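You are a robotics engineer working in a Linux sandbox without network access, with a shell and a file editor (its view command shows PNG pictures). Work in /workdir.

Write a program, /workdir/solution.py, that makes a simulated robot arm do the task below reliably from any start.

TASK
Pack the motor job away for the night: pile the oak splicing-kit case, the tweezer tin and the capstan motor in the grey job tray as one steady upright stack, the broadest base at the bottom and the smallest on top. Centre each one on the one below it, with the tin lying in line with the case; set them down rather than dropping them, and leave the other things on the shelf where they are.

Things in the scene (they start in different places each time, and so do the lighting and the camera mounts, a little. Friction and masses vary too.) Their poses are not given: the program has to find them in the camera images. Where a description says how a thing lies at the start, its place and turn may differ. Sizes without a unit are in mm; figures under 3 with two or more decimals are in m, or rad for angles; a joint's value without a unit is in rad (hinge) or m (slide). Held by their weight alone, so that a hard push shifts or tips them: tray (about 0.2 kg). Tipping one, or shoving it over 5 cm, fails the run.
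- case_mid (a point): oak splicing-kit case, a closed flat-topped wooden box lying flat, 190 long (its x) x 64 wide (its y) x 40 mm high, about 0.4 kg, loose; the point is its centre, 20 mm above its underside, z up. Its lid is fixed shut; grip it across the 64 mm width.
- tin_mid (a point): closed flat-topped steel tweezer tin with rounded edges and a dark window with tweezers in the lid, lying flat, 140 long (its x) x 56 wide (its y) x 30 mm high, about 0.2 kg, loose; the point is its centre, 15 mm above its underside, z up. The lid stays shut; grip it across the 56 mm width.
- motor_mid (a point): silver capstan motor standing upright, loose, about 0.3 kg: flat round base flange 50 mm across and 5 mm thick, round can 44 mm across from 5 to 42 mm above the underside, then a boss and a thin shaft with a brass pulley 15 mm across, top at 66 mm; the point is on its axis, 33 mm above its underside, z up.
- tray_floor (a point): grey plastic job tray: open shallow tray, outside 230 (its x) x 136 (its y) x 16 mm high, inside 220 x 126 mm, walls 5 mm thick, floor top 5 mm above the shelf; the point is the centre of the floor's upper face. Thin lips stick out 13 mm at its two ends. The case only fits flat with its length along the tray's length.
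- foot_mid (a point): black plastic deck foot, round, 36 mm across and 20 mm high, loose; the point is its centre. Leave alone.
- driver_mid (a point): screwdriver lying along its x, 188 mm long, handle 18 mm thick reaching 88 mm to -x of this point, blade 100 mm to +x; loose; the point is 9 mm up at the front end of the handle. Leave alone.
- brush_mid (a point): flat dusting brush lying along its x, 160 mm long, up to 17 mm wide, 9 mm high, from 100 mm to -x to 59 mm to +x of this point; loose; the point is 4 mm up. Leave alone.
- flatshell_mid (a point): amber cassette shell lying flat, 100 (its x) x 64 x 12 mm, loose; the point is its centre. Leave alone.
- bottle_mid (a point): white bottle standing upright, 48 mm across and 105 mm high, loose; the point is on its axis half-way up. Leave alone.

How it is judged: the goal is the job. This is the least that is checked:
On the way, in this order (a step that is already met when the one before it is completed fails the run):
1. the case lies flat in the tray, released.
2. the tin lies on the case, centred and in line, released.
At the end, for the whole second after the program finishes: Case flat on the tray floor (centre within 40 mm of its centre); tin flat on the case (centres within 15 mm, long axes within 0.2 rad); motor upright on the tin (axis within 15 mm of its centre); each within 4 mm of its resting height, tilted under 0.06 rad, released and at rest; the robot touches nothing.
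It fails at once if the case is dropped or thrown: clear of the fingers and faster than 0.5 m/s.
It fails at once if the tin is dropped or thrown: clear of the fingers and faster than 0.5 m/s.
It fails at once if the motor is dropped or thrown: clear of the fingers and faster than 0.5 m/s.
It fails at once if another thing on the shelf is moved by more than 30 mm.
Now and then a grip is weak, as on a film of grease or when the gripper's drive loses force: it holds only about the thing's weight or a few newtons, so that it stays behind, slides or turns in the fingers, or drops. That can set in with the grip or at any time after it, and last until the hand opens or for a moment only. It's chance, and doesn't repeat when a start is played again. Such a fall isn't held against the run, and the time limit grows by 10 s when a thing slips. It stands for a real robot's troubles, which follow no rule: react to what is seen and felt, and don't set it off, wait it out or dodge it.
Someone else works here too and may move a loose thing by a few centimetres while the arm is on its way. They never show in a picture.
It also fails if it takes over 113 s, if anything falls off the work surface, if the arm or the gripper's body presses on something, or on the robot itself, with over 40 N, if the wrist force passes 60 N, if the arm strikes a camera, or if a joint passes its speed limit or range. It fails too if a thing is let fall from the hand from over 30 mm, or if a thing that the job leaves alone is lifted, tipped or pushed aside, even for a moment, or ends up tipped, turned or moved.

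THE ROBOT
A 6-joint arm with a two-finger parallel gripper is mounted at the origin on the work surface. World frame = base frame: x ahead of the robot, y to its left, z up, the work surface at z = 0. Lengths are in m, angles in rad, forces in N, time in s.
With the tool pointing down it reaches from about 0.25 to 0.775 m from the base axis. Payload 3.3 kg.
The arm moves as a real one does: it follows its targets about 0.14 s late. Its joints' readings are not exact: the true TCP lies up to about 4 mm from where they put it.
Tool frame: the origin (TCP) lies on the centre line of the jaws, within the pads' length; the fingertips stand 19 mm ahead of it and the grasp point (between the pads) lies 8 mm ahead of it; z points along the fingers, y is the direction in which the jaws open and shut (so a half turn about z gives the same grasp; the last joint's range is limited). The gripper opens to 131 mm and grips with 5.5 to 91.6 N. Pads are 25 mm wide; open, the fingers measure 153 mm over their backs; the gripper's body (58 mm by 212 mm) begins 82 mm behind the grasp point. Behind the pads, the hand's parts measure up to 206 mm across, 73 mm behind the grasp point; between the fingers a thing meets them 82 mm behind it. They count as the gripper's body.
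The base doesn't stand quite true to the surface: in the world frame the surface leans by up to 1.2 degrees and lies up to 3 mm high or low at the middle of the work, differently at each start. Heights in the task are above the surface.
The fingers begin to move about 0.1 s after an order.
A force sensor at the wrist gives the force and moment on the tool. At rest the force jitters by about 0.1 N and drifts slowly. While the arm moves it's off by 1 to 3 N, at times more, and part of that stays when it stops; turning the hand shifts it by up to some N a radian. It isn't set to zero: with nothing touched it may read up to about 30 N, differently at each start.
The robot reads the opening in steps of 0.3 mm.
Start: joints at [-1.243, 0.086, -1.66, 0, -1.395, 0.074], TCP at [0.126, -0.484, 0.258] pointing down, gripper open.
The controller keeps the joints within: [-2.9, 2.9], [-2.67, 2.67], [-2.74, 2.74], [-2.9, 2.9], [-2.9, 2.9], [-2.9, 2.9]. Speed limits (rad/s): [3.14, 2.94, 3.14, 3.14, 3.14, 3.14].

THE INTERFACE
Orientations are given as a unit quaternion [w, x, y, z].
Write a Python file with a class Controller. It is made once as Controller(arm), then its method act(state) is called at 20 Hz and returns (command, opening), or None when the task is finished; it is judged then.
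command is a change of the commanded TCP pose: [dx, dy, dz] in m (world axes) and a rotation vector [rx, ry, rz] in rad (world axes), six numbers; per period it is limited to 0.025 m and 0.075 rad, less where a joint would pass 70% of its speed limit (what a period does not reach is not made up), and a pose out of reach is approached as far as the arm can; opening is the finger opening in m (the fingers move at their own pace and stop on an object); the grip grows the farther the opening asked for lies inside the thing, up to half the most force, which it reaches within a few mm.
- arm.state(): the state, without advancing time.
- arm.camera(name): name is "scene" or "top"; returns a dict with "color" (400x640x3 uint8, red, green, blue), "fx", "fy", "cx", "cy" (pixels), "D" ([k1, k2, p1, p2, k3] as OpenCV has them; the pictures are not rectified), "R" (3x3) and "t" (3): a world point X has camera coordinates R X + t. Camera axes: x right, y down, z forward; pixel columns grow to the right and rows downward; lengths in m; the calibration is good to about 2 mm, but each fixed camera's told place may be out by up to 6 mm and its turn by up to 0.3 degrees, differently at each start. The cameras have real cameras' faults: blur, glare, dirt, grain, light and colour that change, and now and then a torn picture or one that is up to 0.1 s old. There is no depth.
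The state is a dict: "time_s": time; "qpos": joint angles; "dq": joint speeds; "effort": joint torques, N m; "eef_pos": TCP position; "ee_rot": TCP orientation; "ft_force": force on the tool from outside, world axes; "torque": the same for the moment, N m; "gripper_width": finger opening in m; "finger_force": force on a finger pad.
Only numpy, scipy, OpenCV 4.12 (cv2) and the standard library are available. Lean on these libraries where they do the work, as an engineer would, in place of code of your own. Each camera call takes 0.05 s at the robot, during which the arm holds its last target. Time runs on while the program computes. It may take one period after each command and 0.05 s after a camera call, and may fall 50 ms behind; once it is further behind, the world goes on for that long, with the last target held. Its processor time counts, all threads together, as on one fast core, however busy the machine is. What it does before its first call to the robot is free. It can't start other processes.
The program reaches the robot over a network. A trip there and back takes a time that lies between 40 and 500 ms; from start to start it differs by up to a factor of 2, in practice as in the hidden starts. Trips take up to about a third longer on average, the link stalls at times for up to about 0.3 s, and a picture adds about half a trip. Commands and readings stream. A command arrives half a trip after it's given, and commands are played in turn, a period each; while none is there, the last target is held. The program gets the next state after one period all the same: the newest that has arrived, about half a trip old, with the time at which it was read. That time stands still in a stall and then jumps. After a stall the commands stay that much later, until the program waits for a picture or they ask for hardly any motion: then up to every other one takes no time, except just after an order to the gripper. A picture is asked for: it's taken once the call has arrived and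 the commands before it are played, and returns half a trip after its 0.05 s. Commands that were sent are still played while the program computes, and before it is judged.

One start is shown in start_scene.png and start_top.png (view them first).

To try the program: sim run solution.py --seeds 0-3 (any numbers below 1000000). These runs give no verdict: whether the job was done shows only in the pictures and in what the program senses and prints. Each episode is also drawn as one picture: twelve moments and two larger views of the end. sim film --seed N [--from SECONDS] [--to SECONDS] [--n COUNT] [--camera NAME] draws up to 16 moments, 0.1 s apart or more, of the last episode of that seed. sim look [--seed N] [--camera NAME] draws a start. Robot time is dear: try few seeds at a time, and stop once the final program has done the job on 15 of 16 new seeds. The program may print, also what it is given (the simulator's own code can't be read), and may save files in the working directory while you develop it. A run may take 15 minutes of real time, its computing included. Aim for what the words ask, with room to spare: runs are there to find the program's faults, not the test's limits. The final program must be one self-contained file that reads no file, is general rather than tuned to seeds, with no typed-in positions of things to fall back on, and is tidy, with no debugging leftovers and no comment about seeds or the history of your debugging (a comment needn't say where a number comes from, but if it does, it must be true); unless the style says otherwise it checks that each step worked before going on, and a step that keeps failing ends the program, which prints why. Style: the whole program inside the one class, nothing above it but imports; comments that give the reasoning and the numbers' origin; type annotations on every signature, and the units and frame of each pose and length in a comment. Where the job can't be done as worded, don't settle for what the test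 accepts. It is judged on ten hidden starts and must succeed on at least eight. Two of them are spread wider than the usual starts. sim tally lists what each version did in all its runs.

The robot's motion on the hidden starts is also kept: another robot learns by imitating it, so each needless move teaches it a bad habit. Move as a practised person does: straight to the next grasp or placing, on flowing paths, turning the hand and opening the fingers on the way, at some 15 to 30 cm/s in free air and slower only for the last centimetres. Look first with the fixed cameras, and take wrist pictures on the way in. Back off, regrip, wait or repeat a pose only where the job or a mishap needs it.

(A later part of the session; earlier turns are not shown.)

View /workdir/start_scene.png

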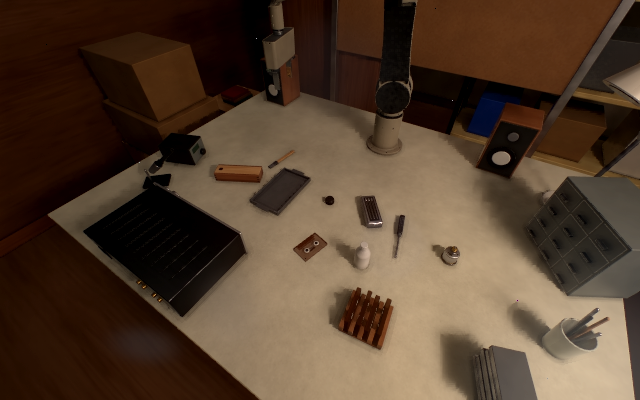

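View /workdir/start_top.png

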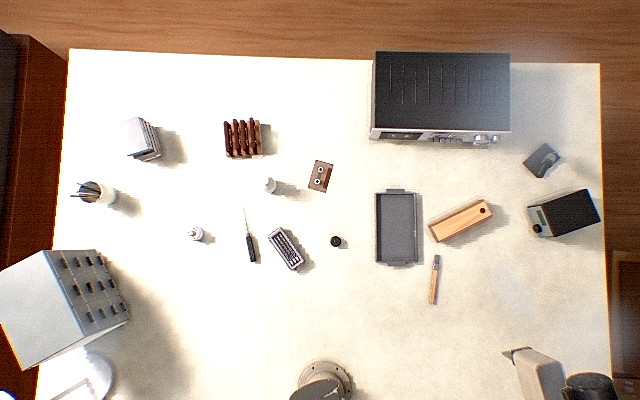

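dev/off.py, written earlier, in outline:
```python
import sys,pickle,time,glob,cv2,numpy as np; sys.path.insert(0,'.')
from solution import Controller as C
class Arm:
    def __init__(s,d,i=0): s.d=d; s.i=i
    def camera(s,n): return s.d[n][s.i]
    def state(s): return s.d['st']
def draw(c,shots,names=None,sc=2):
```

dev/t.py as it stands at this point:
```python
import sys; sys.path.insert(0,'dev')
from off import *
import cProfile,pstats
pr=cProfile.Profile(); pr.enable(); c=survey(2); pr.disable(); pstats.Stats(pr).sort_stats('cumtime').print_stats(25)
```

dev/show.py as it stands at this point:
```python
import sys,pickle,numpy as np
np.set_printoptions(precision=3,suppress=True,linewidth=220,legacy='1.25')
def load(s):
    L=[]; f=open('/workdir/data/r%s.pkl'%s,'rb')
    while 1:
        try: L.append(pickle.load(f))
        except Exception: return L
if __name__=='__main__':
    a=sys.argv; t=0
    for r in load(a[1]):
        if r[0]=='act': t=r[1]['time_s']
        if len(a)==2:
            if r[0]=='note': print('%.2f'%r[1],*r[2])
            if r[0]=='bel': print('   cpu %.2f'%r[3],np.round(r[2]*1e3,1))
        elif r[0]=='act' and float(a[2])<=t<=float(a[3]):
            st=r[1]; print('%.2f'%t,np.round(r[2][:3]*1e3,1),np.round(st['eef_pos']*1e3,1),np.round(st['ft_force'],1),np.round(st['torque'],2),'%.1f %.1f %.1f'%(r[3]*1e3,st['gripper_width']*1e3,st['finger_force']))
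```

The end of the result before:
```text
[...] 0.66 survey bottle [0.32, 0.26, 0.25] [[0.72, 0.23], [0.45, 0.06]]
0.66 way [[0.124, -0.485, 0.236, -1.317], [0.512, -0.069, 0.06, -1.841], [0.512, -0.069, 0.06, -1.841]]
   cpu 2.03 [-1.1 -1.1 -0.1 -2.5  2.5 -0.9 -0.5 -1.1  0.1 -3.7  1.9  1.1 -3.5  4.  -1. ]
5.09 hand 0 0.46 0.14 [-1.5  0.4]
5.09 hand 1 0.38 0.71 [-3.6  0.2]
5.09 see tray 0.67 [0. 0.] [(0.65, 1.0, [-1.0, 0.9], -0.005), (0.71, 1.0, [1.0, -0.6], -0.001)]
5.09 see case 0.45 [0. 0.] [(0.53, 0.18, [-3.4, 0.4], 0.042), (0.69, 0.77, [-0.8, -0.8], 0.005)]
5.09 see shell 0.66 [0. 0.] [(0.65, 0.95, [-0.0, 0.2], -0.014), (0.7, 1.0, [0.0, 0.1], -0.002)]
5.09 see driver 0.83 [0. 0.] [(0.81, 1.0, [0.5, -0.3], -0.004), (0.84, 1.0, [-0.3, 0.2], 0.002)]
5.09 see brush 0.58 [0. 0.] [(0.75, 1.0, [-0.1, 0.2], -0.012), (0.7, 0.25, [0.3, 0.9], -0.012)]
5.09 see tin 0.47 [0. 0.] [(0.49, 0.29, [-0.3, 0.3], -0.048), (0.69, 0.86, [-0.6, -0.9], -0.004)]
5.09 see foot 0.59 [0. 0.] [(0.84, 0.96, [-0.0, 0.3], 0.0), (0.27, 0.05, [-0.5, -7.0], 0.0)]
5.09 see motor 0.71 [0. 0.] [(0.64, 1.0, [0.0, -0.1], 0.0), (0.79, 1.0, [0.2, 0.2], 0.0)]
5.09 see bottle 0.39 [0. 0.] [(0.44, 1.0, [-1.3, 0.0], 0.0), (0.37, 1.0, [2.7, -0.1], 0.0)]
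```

```bash
cd /workdir; python3 - <<'E'
s=open('dev/show.py').read()
s=s.replace("def load(s):","class G:\n    def __repr__(s): return str({k:round(float(v),3) for k,v in s.__dict__.items()})\nclass U(pickle.Unpickler):\n    def find_class(s,m,n): return G if 'Grasp' in n else super().find_class(m,n)\ndef load(s):").replace("pickle.load(f)","U(f).load()")
open('dev/show.py','w').write(s)
E
for s in 1 2; do python3 dev/show.py $s | grep -vE "survey|see (shell|driver|brush|foot)"; echo; done;  python3 dev/show.py 3 | grep -E "grasp|way|hand|contact"; python3 dev/show.py 3 15.5 20
```

View /workdir/pics/film_26_1.png

View /workdir/pics/film_26_3.png

```text
0.66 way [[0.124, -0.485, 0.236, -1.317], [0.512, -0.069, 0.06, -1.841], [0.512, -0.069, 0.06, -1.841]]
   cpu 2.03 [-1.1 -1.1 -0.1 -2.5  2.5 -0.9 -0.5 -1.1  0.1 -3.7  1.9  1.1 -3.5  4.  -1. ]
5.09 hand 0 0.46 0.14 [-1.5  0.4]
5.09 hand 1 0.38 0.71 [-3.6  0.2]
5.09 see tray 0.67 [0. 0.] [(0.65, 1.0, [-1.0, 0.9], -0.005), (0.71, 1.0, [1.0, -0.6], -0.001)]
5.09 see case 0.45 [0. 0.] [(0.53, 0.18, [-3.4, 0.4], 0.042), (0.69, 0.77, [-0.8, -0.8], 0.005)]
5.09 see tin 0.47 [0. 0.] [(0.49, 0.29, [-0.3, 0.3], -0.048), (0.69, 0.86, [-0.6, -0.9], -0.004)]
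5.09 see motor 0.71 [0. 0.] [(0.64, 1.0, [0.0, -0.1], 0.0), (0.79, 1.0, [0.2, 0.2], 0.0)]
5.09 see bottle 0.39 [0. 0.] [(0.44, 1.0, [-1.3, 0.0], 0.0), (0.37, 1.0, [2.7, -0.1], 0.0)]
5.09 grasp case {'offset': -0.0, 'height': 0.015, 'yaw': -1.84, 'opening': 0.084, 'turn': 1.914, 'clearance': 0.01}
5.09 way [[0.513, -0.07, 0.055, -1.84], [0.513, -0.07, 0.015, -1.84]]
   cpu 0.69 [-1.2 -1.2 -0.1 -2.7  2.9 -1.3 -0.4 -1.   0.2 -3.2  1.6  1.5 -3.6  4.8 -1.2]
6.80 way [[0.513, -0.07, 0.075, -1.84], [0.524, 0.106, 0.075, -0.963], [0.537, 0.313, 0.061, 0.074], [0.537, 0.313, 0.045, 0.074]]
10.11 hand 0 0.33 0.5 [2.2 5.7]
10.11 hand 1 0.44 0.85 [-2.   1.8]
10.11 see tray 0.44 [0. 0.] [(0.52, 0.64, [1.5, 1.1], -0.007), (0.58, 0.68, [2.1, -0.4], 0.0)]
10.11 see case 0.09 [-51. -60.] [(0.08, 1.0, [-51.6, -56.8], 0.075), (0.25, 1.0, [-27.6, -60.5], -0.075)]
10.11 see tin 0.6 [0. 0.] [(0.63, 0.85, [0.1, 0.2], -0.025), (0.76, 0.79, [-2.1, -1.1], -0.025)]
10.11 see motor 0.71 [0. 0.] [(0.63, 1.0, [-0.1, -0.1], 0.0), (0.79, 1.0, [0.3, 0.2], 0.0)]
10.11 see bottle 0.41 [0. 0.] [(0.43, 1.0, [-1.0, -0.1], 0.0), (0.4, 1.0, [2.0, -0.1], 0.0)]
   cpu 0.70 [-1.3 -1.4  0.  -3.4  2.9 -1.5 -0.4 -0.8  0.  -2.4  1.5  0.8 -3.1  5.6 -1.7]
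11.70 contact error mm 2.436754029311899
11.95 way [[0.537, 0.312, 0.063, 0.074], [0.495, 0.195, 0.063, 0.587], [0.426, 0.001, 0.05, 1.443], [0.426, 0.001, 0.05, 1.443]]
14.66 hand 0 0.6 0.33 [3.4 1.2]
14.66 hand 1 0.44 0.77 [-1.9 -1.6]
14.66 see tray 0.7 [0. 0.] [(0.72, 0.99, [0.7, 0.9], -0.002), (0.76, 0.88, [1.1, -0.5], 0.001)]
14.66 see case 0.52 [9. 3.] [(0.56, 1.0, [6.7, 3.9], -0.002), (0.53, 1.0, [7.5, 2.3], -0.002)]
14.66 see tin 0.5 [0. 0.] [(0.63, 0.23, [-3.7, 1.7], 0.056), (0.76, 0.76, [-1.7, -1.0], -0.03)]
14.66 see motor 0.71 [0. 0.] [(0.64, 1.0, [-0.0, -0.0], 0.0), (0.79, 1.0, [0.2, 0.1], 0.0)]
14.66 see bottle 0.4 [0. 0.] [(0.44, 1.0, [-1.4, 0.0], 0.0), (0.39, 1.0, [2.5, -0.1], 0.0)]
14.66 grasp tin {'offset': -0.0, 'height': 0.011, 'yaw': 1.439, 'opening': 0.082, 'turn': -1.367, 'clearance': 0.013}
14.66 way [[0.424, 0.0, 0.045, 1.439], [0.424, 0.0, 0.011, 1.439]]
   cpu 0.49 [-0.9 -1.6  0.1 -4.1  1.8 -1.2 -0.5 -0.9 -0.1 -2.5  1.7  0.6 -3.8  6.6 -3.1]
16.18 way [[0.424, 0.0, 0.041, 1.439], [0.489, 0.171, 0.086, 0.699], [0.544, 0.315, 0.086, 0.072], [0.544, 0.315, 0.081, 0.072]]
18.85 hand 0 0.28 0.52 [0.2 1.3]
18.85 hand 1 0.45 0.86 [-1.7  0.3]
18.85 see tray 0.6 [0. 0.] [(0.68, 0.66, [0.2, 0.7], -0.005), (0.78, 0.72, [0.9, -0.4], -0.001)]
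18.85 see case 0.29 [0. 0.] [(0.34, 0.6, [0.9, -0.1], -0.001), (0.4, 0.7, [0.8, -1.2], -0.001)]
18.85 see tin 0.09 [ 60. -57.] [(0.04, 1.0, [65.2, -67.8], -0.053), (0.2, 1.0, [55.6, -62.6], -0.075)]
18.85 see motor 0.71 [0. 0.] [(0.63, 1.0, [-0.0, -0.0], 0.0), (0.79, 1.0, [0.2, 0.2], 0.0)]
18.85 see bottle 0.41 [0. 0.] [(0.43, 1.0, [-1.0, -0.1], 0.0), (0.41, 1.0, [2.0, -0.1], 0.0)]
   cpu 0.61 [-1.  -1.7  0.2 -4.1  1.8 -1.4 -0.5 -1.  -0.1 -2.2  1.5  0.7 -4.   6.1 -3.5]
20.72 contact error mm 0.8819867006978899
20.99 way [[0.544, 0.315, 0.093, 0.072], [0.53, 0.221, 0.093, 0.137], [0.432, -0.437, 0.086, 0.596], [0.432, -0.437, 0.086, 0.596]]
25.15 hand 0 0.21 0.21 [5.3 2.8]
25.15 hand 1 0.3 0.78 [-1.6  0.2]
25.15 see tray 0.73 [0. 0.] [(0.72, 0.96, [-0.1, 0.6], -0.003), (0.79, 0.91, [0.4, -0.3], 0.002)]
25.15 see case 0.37 [0. 0.] [(0.51, 0.53, [0.3, -0.7], 0.003), (0.57, 0.53, [1.2, -1.3], 0.004)]
25.15 see tin 0.4 [0. 3.] [(0.53, 1.0, [1.6, 3.3], -0.019), (0.35, 1.0, [3.7, 2.2], -0.023)]
25.15 see motor 0.61 [0. 0.] [(0.61, 0.46, [0.3, 0.7], 0.0), (0.76, 1.0, [0.3, 0.1], 0.0)]
25.15 see bottle 0.4 [0. 0.] [(0.43, 1.0, [-1.2, -0.0], 0.0), (0.4, 1.0, [2.3, 0.0], 0.0)]
25.15 grasp motor {'offset': -0.0, 'height': 0.015, 'yaw': 0.596, 'opening': 0.07, 'turn': -0.544, 'clearance': 0.013}
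25.15 way [[0.432, -0.437, 0.081, 0.596], [0.432, -0.437, 0.015, 0.596]]
   cpu 0.42 [-1.  -1.8  0.3 -4.1  1.8 -1.6 -0.5 -1.1 -0.1 -2.1  1.6  0.9 -4.2  6.1 -3.6]
26.98 way [[0.432, -0.437, 0.045, 0.596], [0.532, 0.224, 0.12, 0.12], [0.546, 0.318, 0.12, 0.052], [0.546, 0.318, 0.115, 0.052]]
31.18 hand 0 0.3 0.55 [-0.6 -1. ]
31.18 hand 1 0.47 0.86 [-1.8  0.2]
31.18 see tray 0.67 [0. 0.] [(0.71, 0.77, [-0.2, 0.7], -0.004), (0.78, 0.84, [0.6, -0.3], 0.001)]
31.18 see case 0.32 [0. 0.] [(0.44, 0.41, [1.6, 0.2], 0.005), (0.56, 0.47, [1.0, -0.3], -0.002)]
31.18 see tin 0.21 [0. 0.] [(0.42, 0.41, [-0.7, 0.7], 0.004), (0.21, 0.81, [0.4, -1.1], 0.006)]
31.18 see motor 0.13 [54. 15.] [(0.16, 1.0, [46.9, 16.1], 0.0), (0.13, 1.0, [56.0, 15.3], 0.0)]
31.18 see bottle 0.4 [0. 0.] [(0.42, 1.0, [-1.0, -0.1], 0.0), (0.4, 1.0, [2.0, -0.2], 0.0)]
   cpu 0.36 [-1.  -1.9  0.3 -4.   1.9 -1.8 -0.4 -1.1 -0.2 -1.9  1.3  0.9 -4.4  6.  -3.9]
32.71 contact error mm 2.1827158559960953
32.96 way [[0.546, 0.318, 0.171, 0.052]]
34.76 hand 0 0.31 0.53 [1.7 3.2]
34.76 hand 1 0.49 0.87 [-1.1  0.4]
34.76 see tray 0.69 [0. 0.] [(0.71, 0.82, [-0.2, 0.7], -0.003), (0.79, 0.87, [0.3, -0.3], 0.003)]
34.76 see case 0.35 [0. 0.] [(0.43, 0.4, [1.0, 0.2], 0.001), (0.58, 0.53, [0.7, -0.3], 0.001)]
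34.76 see tin 0.24 [0. 0.] [(0.5, 0.37, [-1.5, 0.4], 0.003), (0.29, 0.68, [0.7, -4.3], 0.075)]
34.76 see motor 0.22 [-51.   3.] [(0.22, 0.98, [-50.1, 4.7], 0.0), (0.26, 0.99, [-48.4, 1.4], 0.0)]
34.76 see bottle 0.4 [0. 0.] [(0.43, 1.0, [-0.9, -0.0], 0.0), (0.39, 1.0, [2.1, -0.1], 0.0)]
   cpu 0.52 [-1.  -2.   0.4 -4.1  1.7 -2.1 -0.5 -1.2 -0.2 -1.7  1.2  0.7 -4.6  5.9 -4.3]

0.61 way [[0.128, -0.479, 0.251, -1.317], [0.498, -0.12, 0.06, -0.901], [0.498, -0.12, 0.06, -0.901]]
   cpu 2.46 [ 1.2  0.5 -0.5  1.3 -2.8 -3.1 -0.9  1.3  0.2  2.5  1.5  4.2 17.8 -9.9 -0.4]
4.99 hand 0 0.23 0.12 [-4.1  4.3]
4.99 hand 1 0.52 0.66 [-31.3 -28.9]
4.99 see tray 0.59 [0. 0.] [(0.53, 1.0, [0.7, 0.9], 0.022), (0.67, 1.0, [-1.0, -0.7], -0.001)]
4.99 see case 0.42 [15. -9.] [(0.12, 0.02, [14.4, -5.5], -0.056), (0.69, 0.85, [16.7, -8.7], 0.003)]
4.99 see tin 0.67 [0. 0.] [(0.68, 0.8, [-0.2, 0.4], 0.003), (0.77, 0.9, [0.9, 1.1], 0.025)]
4.99 see motor 0.51 [0. 0.] [(0.6, 0.62, [1.1, 1.7], 0.0), (0.67, 0.73, [-0.9, -0.5], 0.0)]
4.99 see bottle 0.39 [0. 0.] [(0.44, 1.0, [-0.2, -0.3], 0.0), (0.22, 1.0, [-0.7, -2.5], 0.0)]
4.99 grasp case {'offset': -0.0, 'height': 0.015, 'yaw': -0.898, 'opening': 0.084, 'turn': 0.811, 'clearance': 0.01}
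4.99 way [[0.498, -0.12, 0.06, -0.901], [0.513, -0.127, 0.058, -0.898], [0.513, -0.127, 0.055, -0.898], [0.513, -0.127, 0.015, -0.898]]
   cpu 0.63 [  1.5   0.9  -0.5   2.4  -3.6  -3.7  -0.9   0.8   0.1   1.    1.4   4.6  18.3 -10.7  -0.6]
6.61 way [[0.513, -0.127, 0.045, -0.898], [0.508, -0.091, 0.065, -0.797], [0.474, 0.136, 0.065, -0.155], [0.471, 0.16, 0.061, -0.087], [0.471, 0.16, 0.045, -0.087]]
9.13 hand 0 0.23 0.46 [ -2.4 -19.1]
9.13 hand 1 0.49 0.83 [-5.8 -0.8]
9.13 see tray 0.34 [0. 3.] [(0.44, 0.51, [0.4, 4.8], 0.013), (0.48, 0.65, [0.3, 1.6], 0.025)]
9.13 see case 0.01 [45.  3.] [(0.01, 1.0, [57.5, 2.3], 0.025), (0.04, 1.0, [41.1, -3.7], 0.002)]
9.13 see tin 0.72 [0. 0.] [(0.71, 1.0, [-0.3, -0.1], -0.01), (0.75, 0.96, [-0.1, 1.0], 0.019)]
9.13 see motor 0.46 [0. 0.] [(0.53, 0.39, [-0.2, 0.6], 0.0), (0.67, 0.73, [-0.7, -0.5], 0.0)]
9.13 see bottle 0.21 [0. 0.] [(0.39, 0.14, [-2.4, -12.7], 0.0), (0.22, 1.0, [0.7, -1.9], 0.0)]
   cpu 0.53 [  1.1   1.   -0.6   2.7  -2.7  -5.2  -0.6   1.   -0.    1.5  -0.    4.8  17.9 -13.   -1.8]
10.98 contact error mm 1.259402827898215
11.23 way [[0.472, 0.16, 0.063, -0.085], [0.475, 0.05, 0.063, -0.24], [0.484, -0.282, 0.05, -0.705], [0.484, -0.282, 0.05, -0.705]]
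14.29 hand 0 0.1 0.06 [ 2.9 -2. ]
14.29 hand 1 0.52 0.67 [-5.3 -6.7]
14.29 see tray 0.58 [0. 0.] [(0.57, 0.99, [0.6, 2.1], 0.013), (0.67, 0.87, [-0.1, 0.6], 0.015)]
14.29 see case 0.36 [6. 3.] [(0.34, 1.0, [5.9, 4.2], -0.002), (0.43, 1.0, [4.7, 1.8], -0.01)]
14.29 see tin 0.51 [0. 0.] [(0.53, 0.18, [0.4, -1.1], -0.004), (0.76, 0.83, [0.5, 0.2], 0.008)]
14.29 see motor 0.51 [0. 0.] [(0.59, 0.62, [1.0, 1.3], 0.0), (0.67, 0.74, [-0.7, -0.4], 0.0)]
14.29 see bottle 0.38 [0. 0.] [(0.45, 1.0, [0.2, -0.0], 0.0), (0.21, 1.0, [-0.8, -2.3], 0.0)]
14.29 grasp tin {'offset': -0.0, 'height': 0.011, 'yaw': -0.704, 'opening': 0.082, 'turn': 0.612, 'clearance': 0.013}
14.29 way [[0.485, -0.282, 0.045, -0.704], [0.485, -0.282, 0.011, -0.704]]
   cpu 0.54 [  1.1   1.1  -0.6   3.   -2.7  -5.9  -0.5   0.8   0.    1.4  -0.2   4.6  18.1 -13.4  -2. ]
15.86 way [[0.485, -0.282, 0.05, -0.704], [0.479, 0.052, 0.086, -0.245], [0.477, 0.163, 0.086, -0.092], [0.477, 0.163, 0.081, -0.092]]
18.97 hand 0 0.19 0.38 [0.4 5.9]
18.97 hand 1 0.47 0.84 [-3.3  0.3]
18.97 see tray 0.42 [0. 3.] [(0.5, 0.49, [0.7, 4.4], 0.01), (0.63, 0.71, [0.1, 1.1], 0.025)]
18.97 see case 0.19 [ 9. 36.] [(0.18, 0.35, [12.8, 30.1], -0.007), (0.33, 0.84, [4.4, 37.3], -0.005)]
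18.97 see tin 0.14 [-30.  39.] [(0.04, 1.0, [-28.1, 40.3], 0.047), (0.31, 1.0, [-28.7, 35.6], -0.075)]
18.97 see motor 0.44 [0. 0.] [(0.51, 0.2, [-1.2, -0.2], 0.0), (0.68, 0.73, [-0.6, -0.4], 0.0)]
18.97 see bottle 0.17 [0. 0.] [(0.23, 0.06, [-0.6, 12.8], 0.0), (0.21, 1.0, [0.8, -1.3], 0.0)]
   cpu 0.49 [  1.    1.1  -0.7   3.   -2.4  -6.7  -0.4   0.9   0.    1.6  -0.6   4.3  17.8 -14.9  -2.3]
21.05 contact error mm -1.0301240286188644
21.28 way [[0.478, 0.163, 0.093, -0.092], [0.486, 0.19, 0.123, 0.126], [0.53, 0.326, 0.123, 1.217], [0.53, 0.326, 0.086, 1.217]]
23.99 hand 0 0.51 0.54 [6.8 7.5]
23.99 hand 1 0.47 0.83 [-2.6  2.4]
23.99 see tray 0.59 [0. 3.] [(0.66, 0.99, [1.1, 2.8], 0.011), (0.67, 0.67, [-0.4, 3.3], 0.005)]
23.99 see case 0.26 [ 9. 30.] [(0.46, 0.61, [11.1, 27.3], -0.002), (0.36, 0.5, [3.6, 34.4], 0.038)]
23.99 see tin 0.36 [0. 0.] [(0.42, 1.0, [1.7, 1.2], -0.001), (0.42, 1.0, [1.3, 1.2], -0.011)]
23.99 see motor 0.46 [0. 0.] [(0.65, 0.34, [0.9, 1.4], 0.0), (0.7, 0.61, [-1.1, -0.3], 0.0)]
23.99 see bottle 0.39 [0. 0.] [(0.41, 1.0, [0.1, 1.1], 0.0), (0.38, 0.38, [-1.0, -1.3], 0.0)]
23.99 grasp motor {'offset': -0.0, 'height': 0.015, 'yaw': 1.217, 'opening': 0.07, 'turn': -1.315, 'clearance': 0.002}
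23.99 way [[0.526, 0.323, 0.081, 1.217], [0.526, 0.323, 0.015, 1.217]]
   cpu 0.45 [  1.5   0.6  -0.    0.4  -5.8  -8.2  -1.2   1.1  -0.6   2.2  -0.1   0.9  15.7 -13.5  -5.9]
25.82 way [[0.526, 0.323, 0.15, 1.217], [0.483, 0.177, 0.15, 0.011], [0.479, 0.164, 0.12, -0.098], [0.479, 0.164, 0.115, -0.098]]
29.07 hand 0 0.25 0.39 [-0.4  6.1]
29.07 hand 1 0.49 0.85 [-3.2 -1.2]
29.07 see tray 0.48 [0. 0.] [(0.51, 0.52, [0.6, 3.1], 0.007), (0.67, 0.79, [-0.1, 0.7], 0.015)]
29.07 see case 0.25 [ 9. 36.] [(0.27, 0.24, [12.9, 29.9], -0.01), (0.46, 0.72, [4.3, 35.6], -0.035)]
29.07 see tin 0.27 [0. 0.] [(0.42, 0.37, [-0.5, -0.5], 0.023), (0.33, 0.87, [-1.6, -0.8], 0.019)]
29.07 see motor 0.14 [60. 30.] [(0.25, 1.0, [60.6, 30.2], 0.0), (0.03, 1.0, [54.7, 32.4], 0.0)]
29.07 see bottle 0.13 [ 57. -60.] [(0.18, 0.5, [47.2, -55.8], 0.0), (0.15, 1.0, [47.9, -59.7], 0.0)]
   cpu 0.54 [  1.5   0.6  -0.    0.4  -5.8  -8.6  -1.1   1.1  -0.6   2.2  -0.5   0.7  15.1 -14.4  -6.4]
30.62 contact error mm 2.28076528320946
30.63 way [[0.479, 0.164, 0.172, -0.098]]
32.81 hand 0 0.25 0.4 [-0.9  4.2]
32.81 hand 1 0.39 0.85 [-2.   0.3]
32.81 see tray 0.51 [0. 0.] [(0.52, 0.55, [0.7, 2.4], 0.004), (0.68, 0.84, [0.1, 0.4], 0.014)]
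32.81 see case 0.25 [ 9. 36.] [(0.27, 0.29, [12.6, 29.0], -0.018), (0.47, 0.72, [4.5, 36.1], -0.019)]
32.81 see tin 0.32 [0. 0.] [(0.44, 0.37, [-0.4, -0.2], 0.014), (0.45, 0.72, [-1.9, -1.0], 0.017)]
32.81 see motor 0.24 [ 45. -15.] [(0.37, 0.5, [44.7, -15.1], 0.0), (0.32, 1.0, [33.5, -17.2], 0.0)]
32.81 see bottle 0.15 [ 54. -60.] [(0.22, 0.6, [42.5, -64.4], 0.0), (0.16, 1.0, [48.0, -59.8], 0.0)]
   cpu 0.48 [  1.5   0.6  -0.    0.5  -5.8  -8.9  -1.1   1.1  -0.6   2.2  -0.6   0.6  14.7 -15.1  -6.5]

0.69 way [[0.129, -0.483, 0.245, -1.317], [0.573, -0.196, 0.06, 0.134], [0.573, -0.196, 0.06, 0.134]]
5.24 hand 0 0.42 0.25 [ 4.  -7.6]
5.24 hand 1 0.46 0.73 [ -8.5 -12.7]
5.24 grasp case {'offset': -0.0, 'height': 0.015, 'yaw': 0.126, 'opening': 0.084, 'turn': -0.121, 'clearance': 0.01}
5.24 way [[0.573, -0.196, 0.062, 0.134], [0.561, -0.173, 0.058, 0.126], [0.561, -0.173, 0.055, 0.126], [0.561, -0.173, 0.015, 0.126]]
6.90 way [[0.561, -0.173, 0.057, 0.126], [0.529, -0.108, 0.065, 0.101], [0.436, 0.087, 0.065, 0.025], [0.411, 0.138, 0.061, 0.005], [0.411, 0.138, 0.045, 0.005]]
9.88 hand 0 0.24 0.36 [-15.1   5.6]
9.88 hand 1 0.39 0.85 [-5.5 -2.9]
11.62 contact error mm 0.9477452071600667
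11.88 way [[0.411, 0.139, 0.063, 0.006], [0.434, 0.044, 0.063, -0.034], [0.546, -0.433, 0.05, -0.232], [0.546, -0.433, 0.05, -0.232]]
15.61 hand 0 0.17 0.25 [4.7 2.9]
15.61 hand 1 0.39 0.66 [ -5.6 -10.1]
15.61 grasp tin {'offset': -0.0, 'height': 0.011, 'yaw': -0.231, 'opening': 0.082, 'turn': 0.239, 'clearance': 0.013}
15.61 way [[0.546, -0.433, 0.045, -0.231], [0.546, -0.433, 0.011, -0.231]]
17.19 way [[0.546, -0.433, 0.041, -0.231], [0.529, -0.362, 0.05, -0.202], [0.44, 0.02, 0.086, -0.043], [0.413, 0.139, 0.086, 0.007], [0.413, 0.139, 0.081, 0.007]]
15.90 [ 544.7 -433.9   63.1] [ 544.7 -434.1   64.3] [1.7 0.1 0.1] [-0.01 -0.   -0.  ] 82.0 82.1 0.0
15.93 [ 544.8 -433.8   61.6] [ 544.7 -434.1   64.3] [1.8 0.  0.3] [-0.02  0.    0.  ] 82.0 82.1 0.0
15.97 [ 544.8 -433.8   58.9] [ 544.7 -434.1   64.3] [ 1.8 -0.   0.1] [-0.02  0.    0.01] 82.0 82.1 0.0
16.00 [ 544.9 -433.8   55.1] [ 544.7 -434.1   64.3] [ 1.9 -0.   0.2] [-0.    0.   -0.01] 82.0 82.1 0.0
16.09 [ 545.  -433.7   50.1] [ 544.7 -434.1   64.3] [1.8 0.  0.1] [-0.02  0.    0.02] 82.0 82.1 0.0
16.14 [ 545.2 -433.6   44.6] [ 544.7 -434.1   64.3] [ 1.7 -0.   0.2] [-0.01  0.02 -0.  ] 82.0 82.1 0.0
16.20 [ 545.3 -433.6   39. ] [ 544.7 -434.1   64.2] [1.9 0.  0.2] [-0.02 -0.01  0.01] 82.0 82.1 0.0
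16.25 [ 545.4 -433.6   34. ] [ 544.7 -434.    64. ] [ 1.8 -0.   0.8] [-0. -0.  0.] 82.0 82.1 0.0
16.30 [ 545.4 -433.5   30. ] [ 544.6 -433.9   63.5] [ 1.7 -0.1  1.1] [-0.03  0.01 -0.01] 82.0 82.1 0.0
16.33 [ 545.5 -433.5   27.2] [ 544.5 -433.8   62.9] [1.6 0.1 0.6] [0.01 0.04 0.01] 82.0 82.1 0.0
16.38 [ 545.5 -433.5   25.5] [ 545.  -434.    61.3] [0.9 0.2 1.1] [ 0.02  0.04 -0.  ] 82.0 82.1 0.0
16.44 [ 545.6 -433.5   24.7] [ 546.4 -435.    58.1] [ 1.3 -0.   1.3] [-0.04 -0.01  0.01] 82.0 82.1 0.0
16.48 [ 545.6 -433.5   24.4] [ 546.8 -435.2   55.2] [ 1.7 -0.4  0.5] [-0.04 -0.02  0.  ] 82.0 82.1 0.0
16.53 [ 545.6 -433.5   24.4] [ 546.6 -435.    48.8] [ 1.6 -0.3 -0.1] [-0.02  0.   -0.  ] 82.0 82.1 0.0
16.58 [ 545.6 -433.5   24.4] [ 545.9 -434.4   43. ] [1.1 0.7 0.4] [0.   0.03 0.01] 82.0 82.1 0.0
16.64 [ 545.6 -433.5   24.4] [ 545.3 -433.9   36.7] [0.6 0.1 0.5] [-0.01  0.03  0.01] 82.0 82.1 0.0
16.67 [ 545.6 -433.5   24.4] [ 545.1 -433.8   34.4] [ 0.9 -0.6  0.2] [-0.01  0.03  0.01] 46.0 82.1 0.0
16.72 [ 545.6 -433.5   24.4] [ 544.9 -433.6   30.4] [ 1.8 -0.7  0.3] [-0.    0.02  0.  ] 46.0 82.1 0.0
16.77 [ 545.6 -433.5   24.4] [ 544.9 -433.6   27.1] [ 1.6 -0.1 -0.9] [-0.01  0.01  0.01] 46.0 82.1 0.0
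16.84 [ 545.6 -433.5   24.4] [ 544.9 -433.7   25.2] [ 2.   0.8 -0.8] [-0.01  0.01  0.01] 46.0 82.1 0.0
16.88 [ 545.6 -433.5   24.4] [ 545.1 -433.7   24.9] [ 1.5  0.6 -0.7] [-0.    0.02 -0.  ] 46.0 82.1 0.0
16.93 [ 545.6 -433.5   24.4] [ 545.2 -433.9   24.9] [1.4 0.7 0.4] [-0.01 -0.    0.01] 46.0 82.1 0.0
16.99 [ 545.6 -433.5   24.4] [ 545.4 -434.    24.8] [1.5 0.3 0.3] [-0.01  0.    0.  ] 46.0 82.1 0.0
17.03 [ 545.6 -433.5   24.4] [ 545.4 -434.    24.8] [1.5 0.4 0.4] [-0.01  0.01  0.01] 46.0 82.1 0.0
17.08 [ 545.6 -433.5   24.4] [ 545.5 -434.1   24.8] [1.6 0.5 0.3] [-0.01  0.01  0.  ] 46.0 77.0 0.0
17.12 [ 545.6 -433.5   24.4] [ 545.5 -434.1   24.8] [1.6 0.2 0.2] [-0.02  0.01  0.  ] 46.0 69.4 0.0
17.19 [ 545.6 -433.5   24.5] [ 545.5 -434.1   24.8] [ 0.8 -4.1  0.7] [-0.41  0.09  0.04] 46.0 55.8 46.4
17.25 [ 545.5 -433.5   25.2] [ 545.5 -434.1   24.8] [2.  0.6 2.9] [ 0.1  -0.09  0.01] 46.0 55.8 45.8
17.29 [ 545.5 -433.5   27. ] [ 545.5 -434.1   24.8] [1.9 0.3 2.9] [ 0.05 -0.05  0.01] 46.0 55.8 45.8
17.33 [ 545.4 -433.5   30.1] [ 545.5 -434.1   24.8] [1.9 0.4 2.8] [ 0.05 -0.07  0.02] 46.0 55.8 45.8
17.38 [ 545.2 -433.    34.7] [ 545.5 -434.1   24.8] [2.  0.4 3. ] [ 0.05 -0.08  0.03] 46.0 55.8 45.8
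17.43 [ 544.7 -431.4   40.2] [ 545.5 -434.    24.8] [1.9 0.3 1.3] [-0.01 -0.08  0.02] 46.0 55.8 11.2
17.49 [ 543.8 -427.9   45.8] [ 545.4 -434.    24.7] [1.8 0.  0.5] [-0.1  -0.04  0.  ] 46.0 55.8 6.4
17.54 [ 542.3 -421.8   50.9] [ 545.3 -433.9   24.6] [ 1.7 -0.1  0.5] [-0.11 -0.03  0.02] 46.0 55.8 6.2
17.57 [ 540.1 -413.1   54.8] [ 545.3 -433.9   24.5] [1.8 0.  0.5] [-0.1  -0.03  0.01] 46.0 55.8 6.2
17.59 [ 537.5 -402.1   57.7] [ 545.3 -433.9   24.5] [ 1.9 -0.1  0.5] [-0.09 -0.03  0.01] 46.0 55.8 6.2
17.68 [ 534.5 -389.6   59.8] [ 545.3 -433.9   24.5] [ 1.9 -0.2  0.6] [-0.09 -0.04  0.01] 46.0 55.8 6.2
17.74 [ 531.4 -376.2   61.6] [ 545.2 -433.8   25. ] [ 2.5 -0.6 -1. ] [-0.12 -0.04  0.01] 46.0 55.8 6.2
17.80 [ 528.2 -362.7   63.1] [ 544.4 -433.2   27.7] [ 2.   0.1 -1. ] [-0.08  0.01  0.  ] 46.0 55.8 6.2
17.85 [ 525.  -349.1   64.6] [ 543.7 -432.6   32.5] [ 0.   0.9 -1.1] [-0.14  0.03  0.01] 46.0 55.8 6.2
17.90 [ 521.8 -335.6   66. ] [ 543.2 -431.3   38.6] [ 0.1 -2.  -1.5] [-0.25  0.03 -0.01] 46.0 55.8 6.2
17.92 [ 518.6 -322.    67.3] [ 543.1 -430.4   40.8] [ 1.3 -1.6 -0.8] [-0.27  0.01  0.  ] 46.0 55.8 6.1
17.96 [ 518.6 -322.    67.3] [ 542.5 -426.9   46. ] [ 1.  -1.6  0.7] [-0.15 -0.01  0.  ] 46.0 50.5 0.0
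18.05 [ 518.6 -322.    67.3] [ 538.6 -411.9   55. ] [ 1.3 -1.1  0.9] [-0.11 -0.01  0.01] 46.0 46.5 0.0
18.09 [ 518.6 -322.    67.3] [ 535.9 -402.5   57.7] [-0.5 -0.4  1.4] [-0.08  0.01 -0.01] 46.0 46.2 0.0
18.14 [ 518.6 -322.    67.3] [ 533.  -390.3   60.1] [ 2.2 -2.8  0.3] [-0.07 -0.01  0.01] 46.0 46.0 0.0
18.19 [ 518.6 -322.    67.3] [ 529.9 -377.2   62.1] [ 3.6 -2.5  0. ] [-0.06 -0.    0.01] 46.0 46.0 0.0
18.25 [ 518.6 -322.    67.3] [ 526.1 -361.4   64.1] [ 3.4  1.2 -0.4] [-0.01  0.01  0.01] 46.0 46.0 0.0
18.30 [ 518.6 -322.    67.3] [ 522.9 -347.7   65.7] [2.4 2.5 1.4] [ 0.01  0.03 -0.  ] 46.0 46.0 0.0
18.35 [ 518.6 -322.    67.3] [ 519.8 -335.2   67.2] [1.3 4.2 0.5] [0.23 0.05 0.01] 46.0 46.0 0.0
18.40 [ 518.6 -322.    67.3] [ 517.6 -327.1   68.6] [-0.4  3.   0.2] [0.23 0.1  0.  ] 46.0 46.0 0.0
18.45 [ 518.6 -322.    67.3] [ 517.2 -323.5   69.5] [0.8 2.2 0.8] [0.12 0.07 0.  ] 46.0 46.0 0.0
18.48 [ 518.6 -322.    67.3] [ 517.6 -322.9   69.7] [1.  1.5 0.4] [0.1  0.04 0.  ] 46.0 46.0 0.0
```

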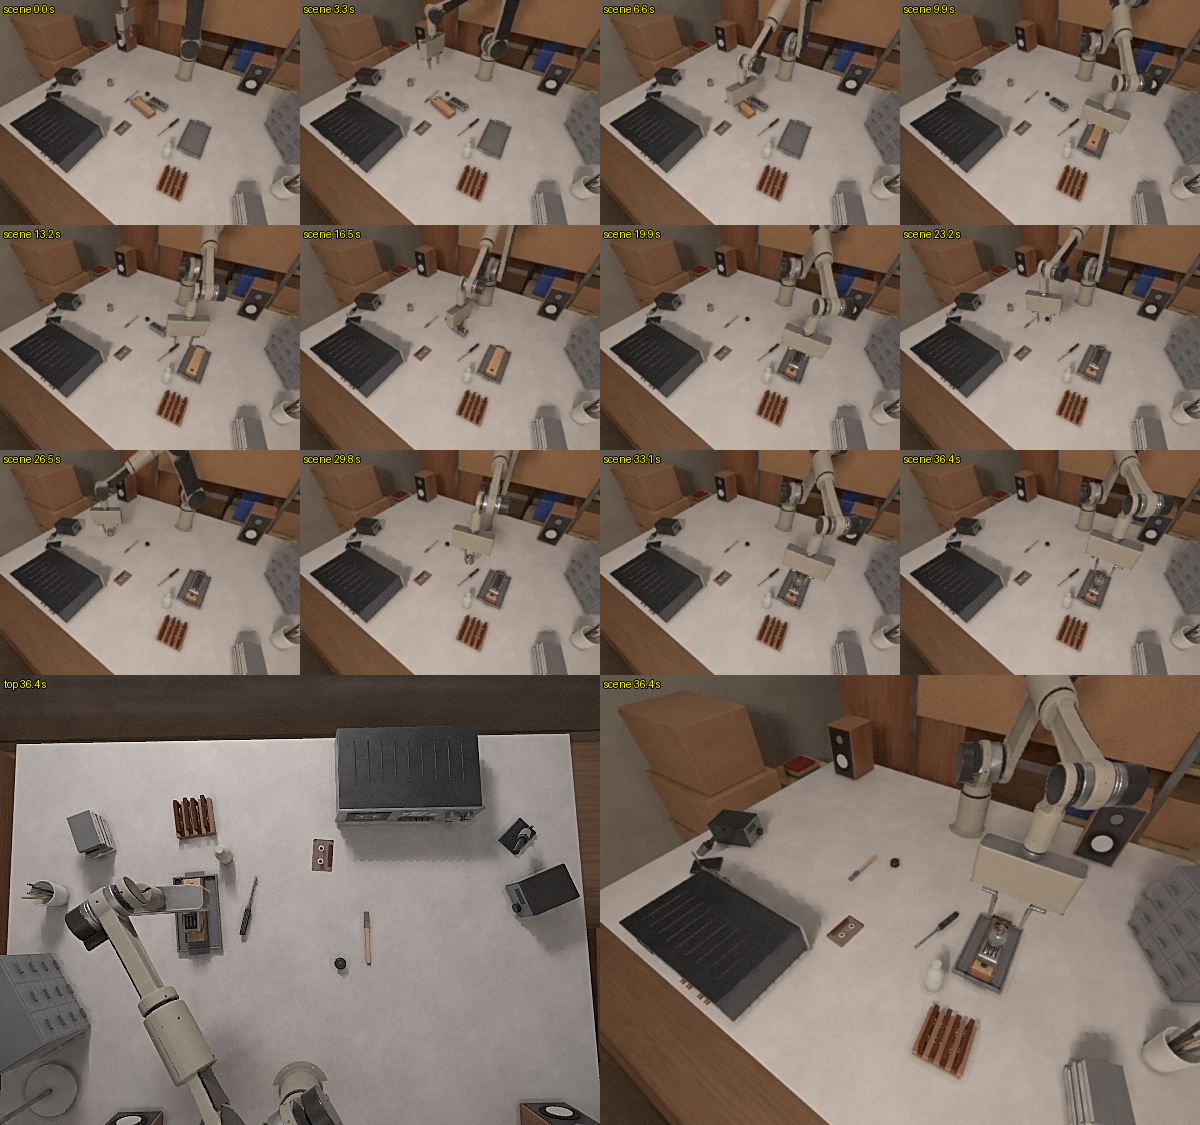

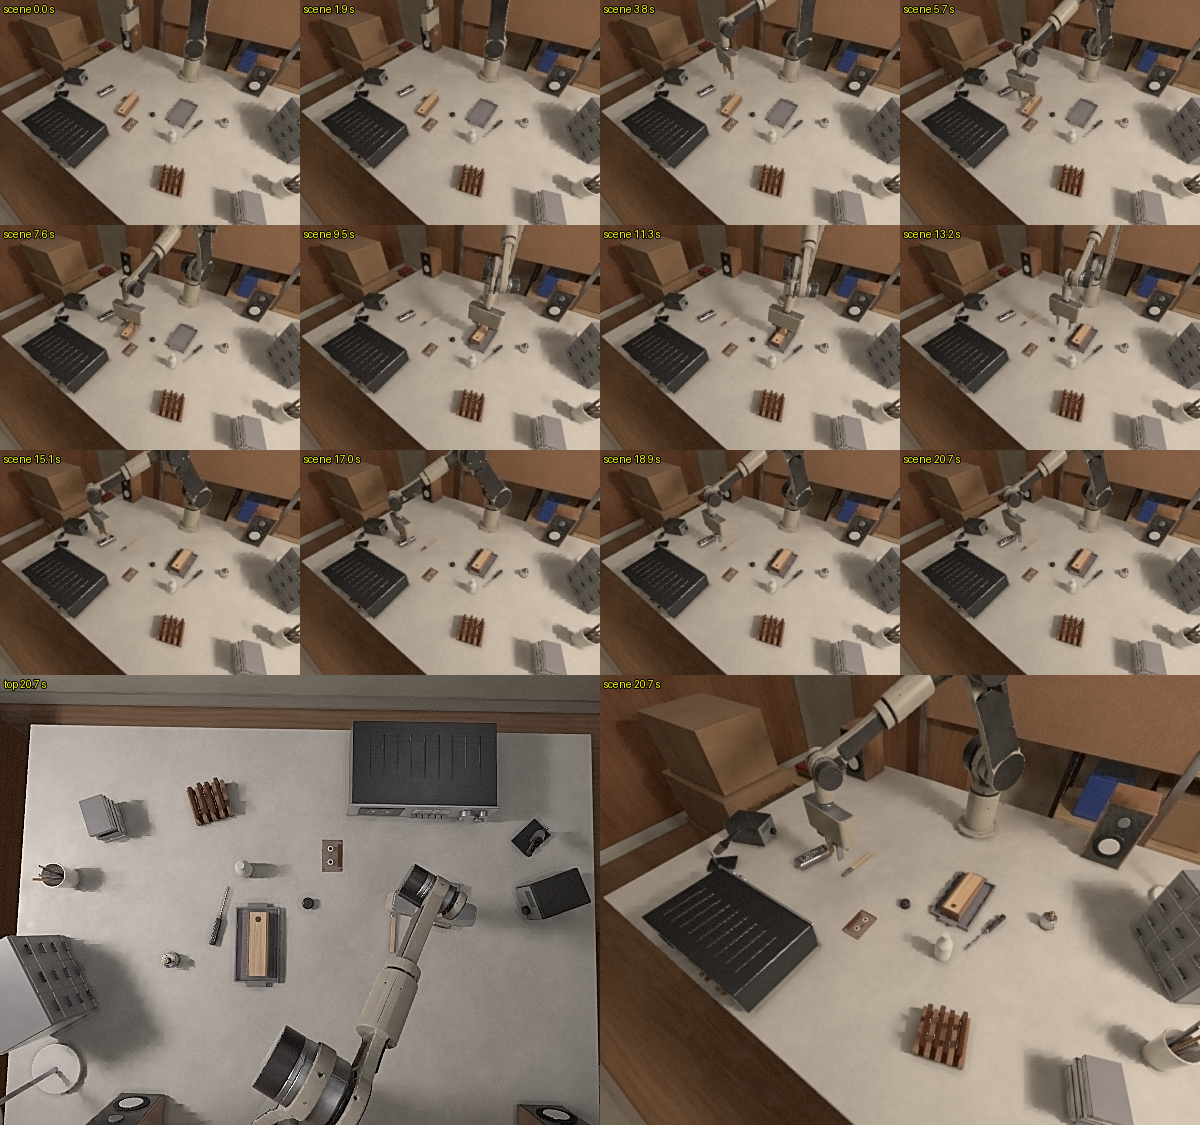

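```bash
cd /workdir; export OPENBLAS_NUM_THREADS=1; cat > dev/rl.py <<'E'
import sys; sys.path.insert(0,'dev')
from off import *
from show import load
def looks(seed):
    out=[]; cur={}
    L=load(seed)
    for i,r in enumerate(L):
        if r[0]=='pic': cur[r[1]]=[r[2]]
        if r[0]=='st':
            cur['st']=r[1]; b=next((x for x in L[i:] if x[0]=='bel'),None); a=next((x for x in L[i:] if x[0]=='act'),None)
            cur['bel']=b; cur['sent']=a[2] if a else None; out.append(cur); cur={}
    return out
def make(lk,errors=None):
    c=C(Arm(lk)); c.state=lk['st']; c.note=lambda *a:None
    if lk['sent'] is not None: c.sent=lk['sent']
    if lk['bel']: c.errors=lk['bel'][2] if errors is None else errors; c.poses={k:v.copy() for k,v in lk['bel'][1].items()}
    c.views=c._look([i for i,n in enumerate(C.CAMERAS) if n in lk]); return c
def crop(c,lk,cam,p,names,n=100,sc=4):
    im=lk[C.CAMERAS[cam]][0]['color'][...,::-1]; im=cv2.convertScaleAbs(im,alpha=max(1,190/np.median(im[150:300,200:450])))
    o=np.round(c._project(cam,np.array(p[:3],float))[0])-n//2
    im=cv2.resize(cv2.warpAffine(im,np.c_[np.eye(2),-o],(n,n)),None,fx=sc,fy=sc,interpolation=cv2.INTER_CUBIC)
    for nm in names:
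        for q in c._outlines(cam,nm,c.poses[nm])[:2 if nm in('hand','case','tin','tray') else 9]:
            cv2.polylines(im,[cv2.convexHull((((q-o+.5)*sc-.5)*16).astype(np.int32))],1,(0,220,0),1,cv2.LINE_AA,4)
    return im
E
cat > dev/t.py <<'E'
import sys; sys.path.insert(0,'dev')
from rl import *
rows=[]
for s in(1,2):
    LK=looks(s)
    for cam in(0,1):
        r=[]
        for lk in LK[1:6]:
            c=make(lk,np.zeros(15)); r.append(crop(c,lk,cam,c.poses['hand'][:3]+[0,0,.1],['hand','fingers'],110))
        rows.append(np.hstack(r))
cv2.imwrite('pics/z.png',np.vstack(rows))
E
python3 dev/t.py
```

View /workdir/pics/z.png

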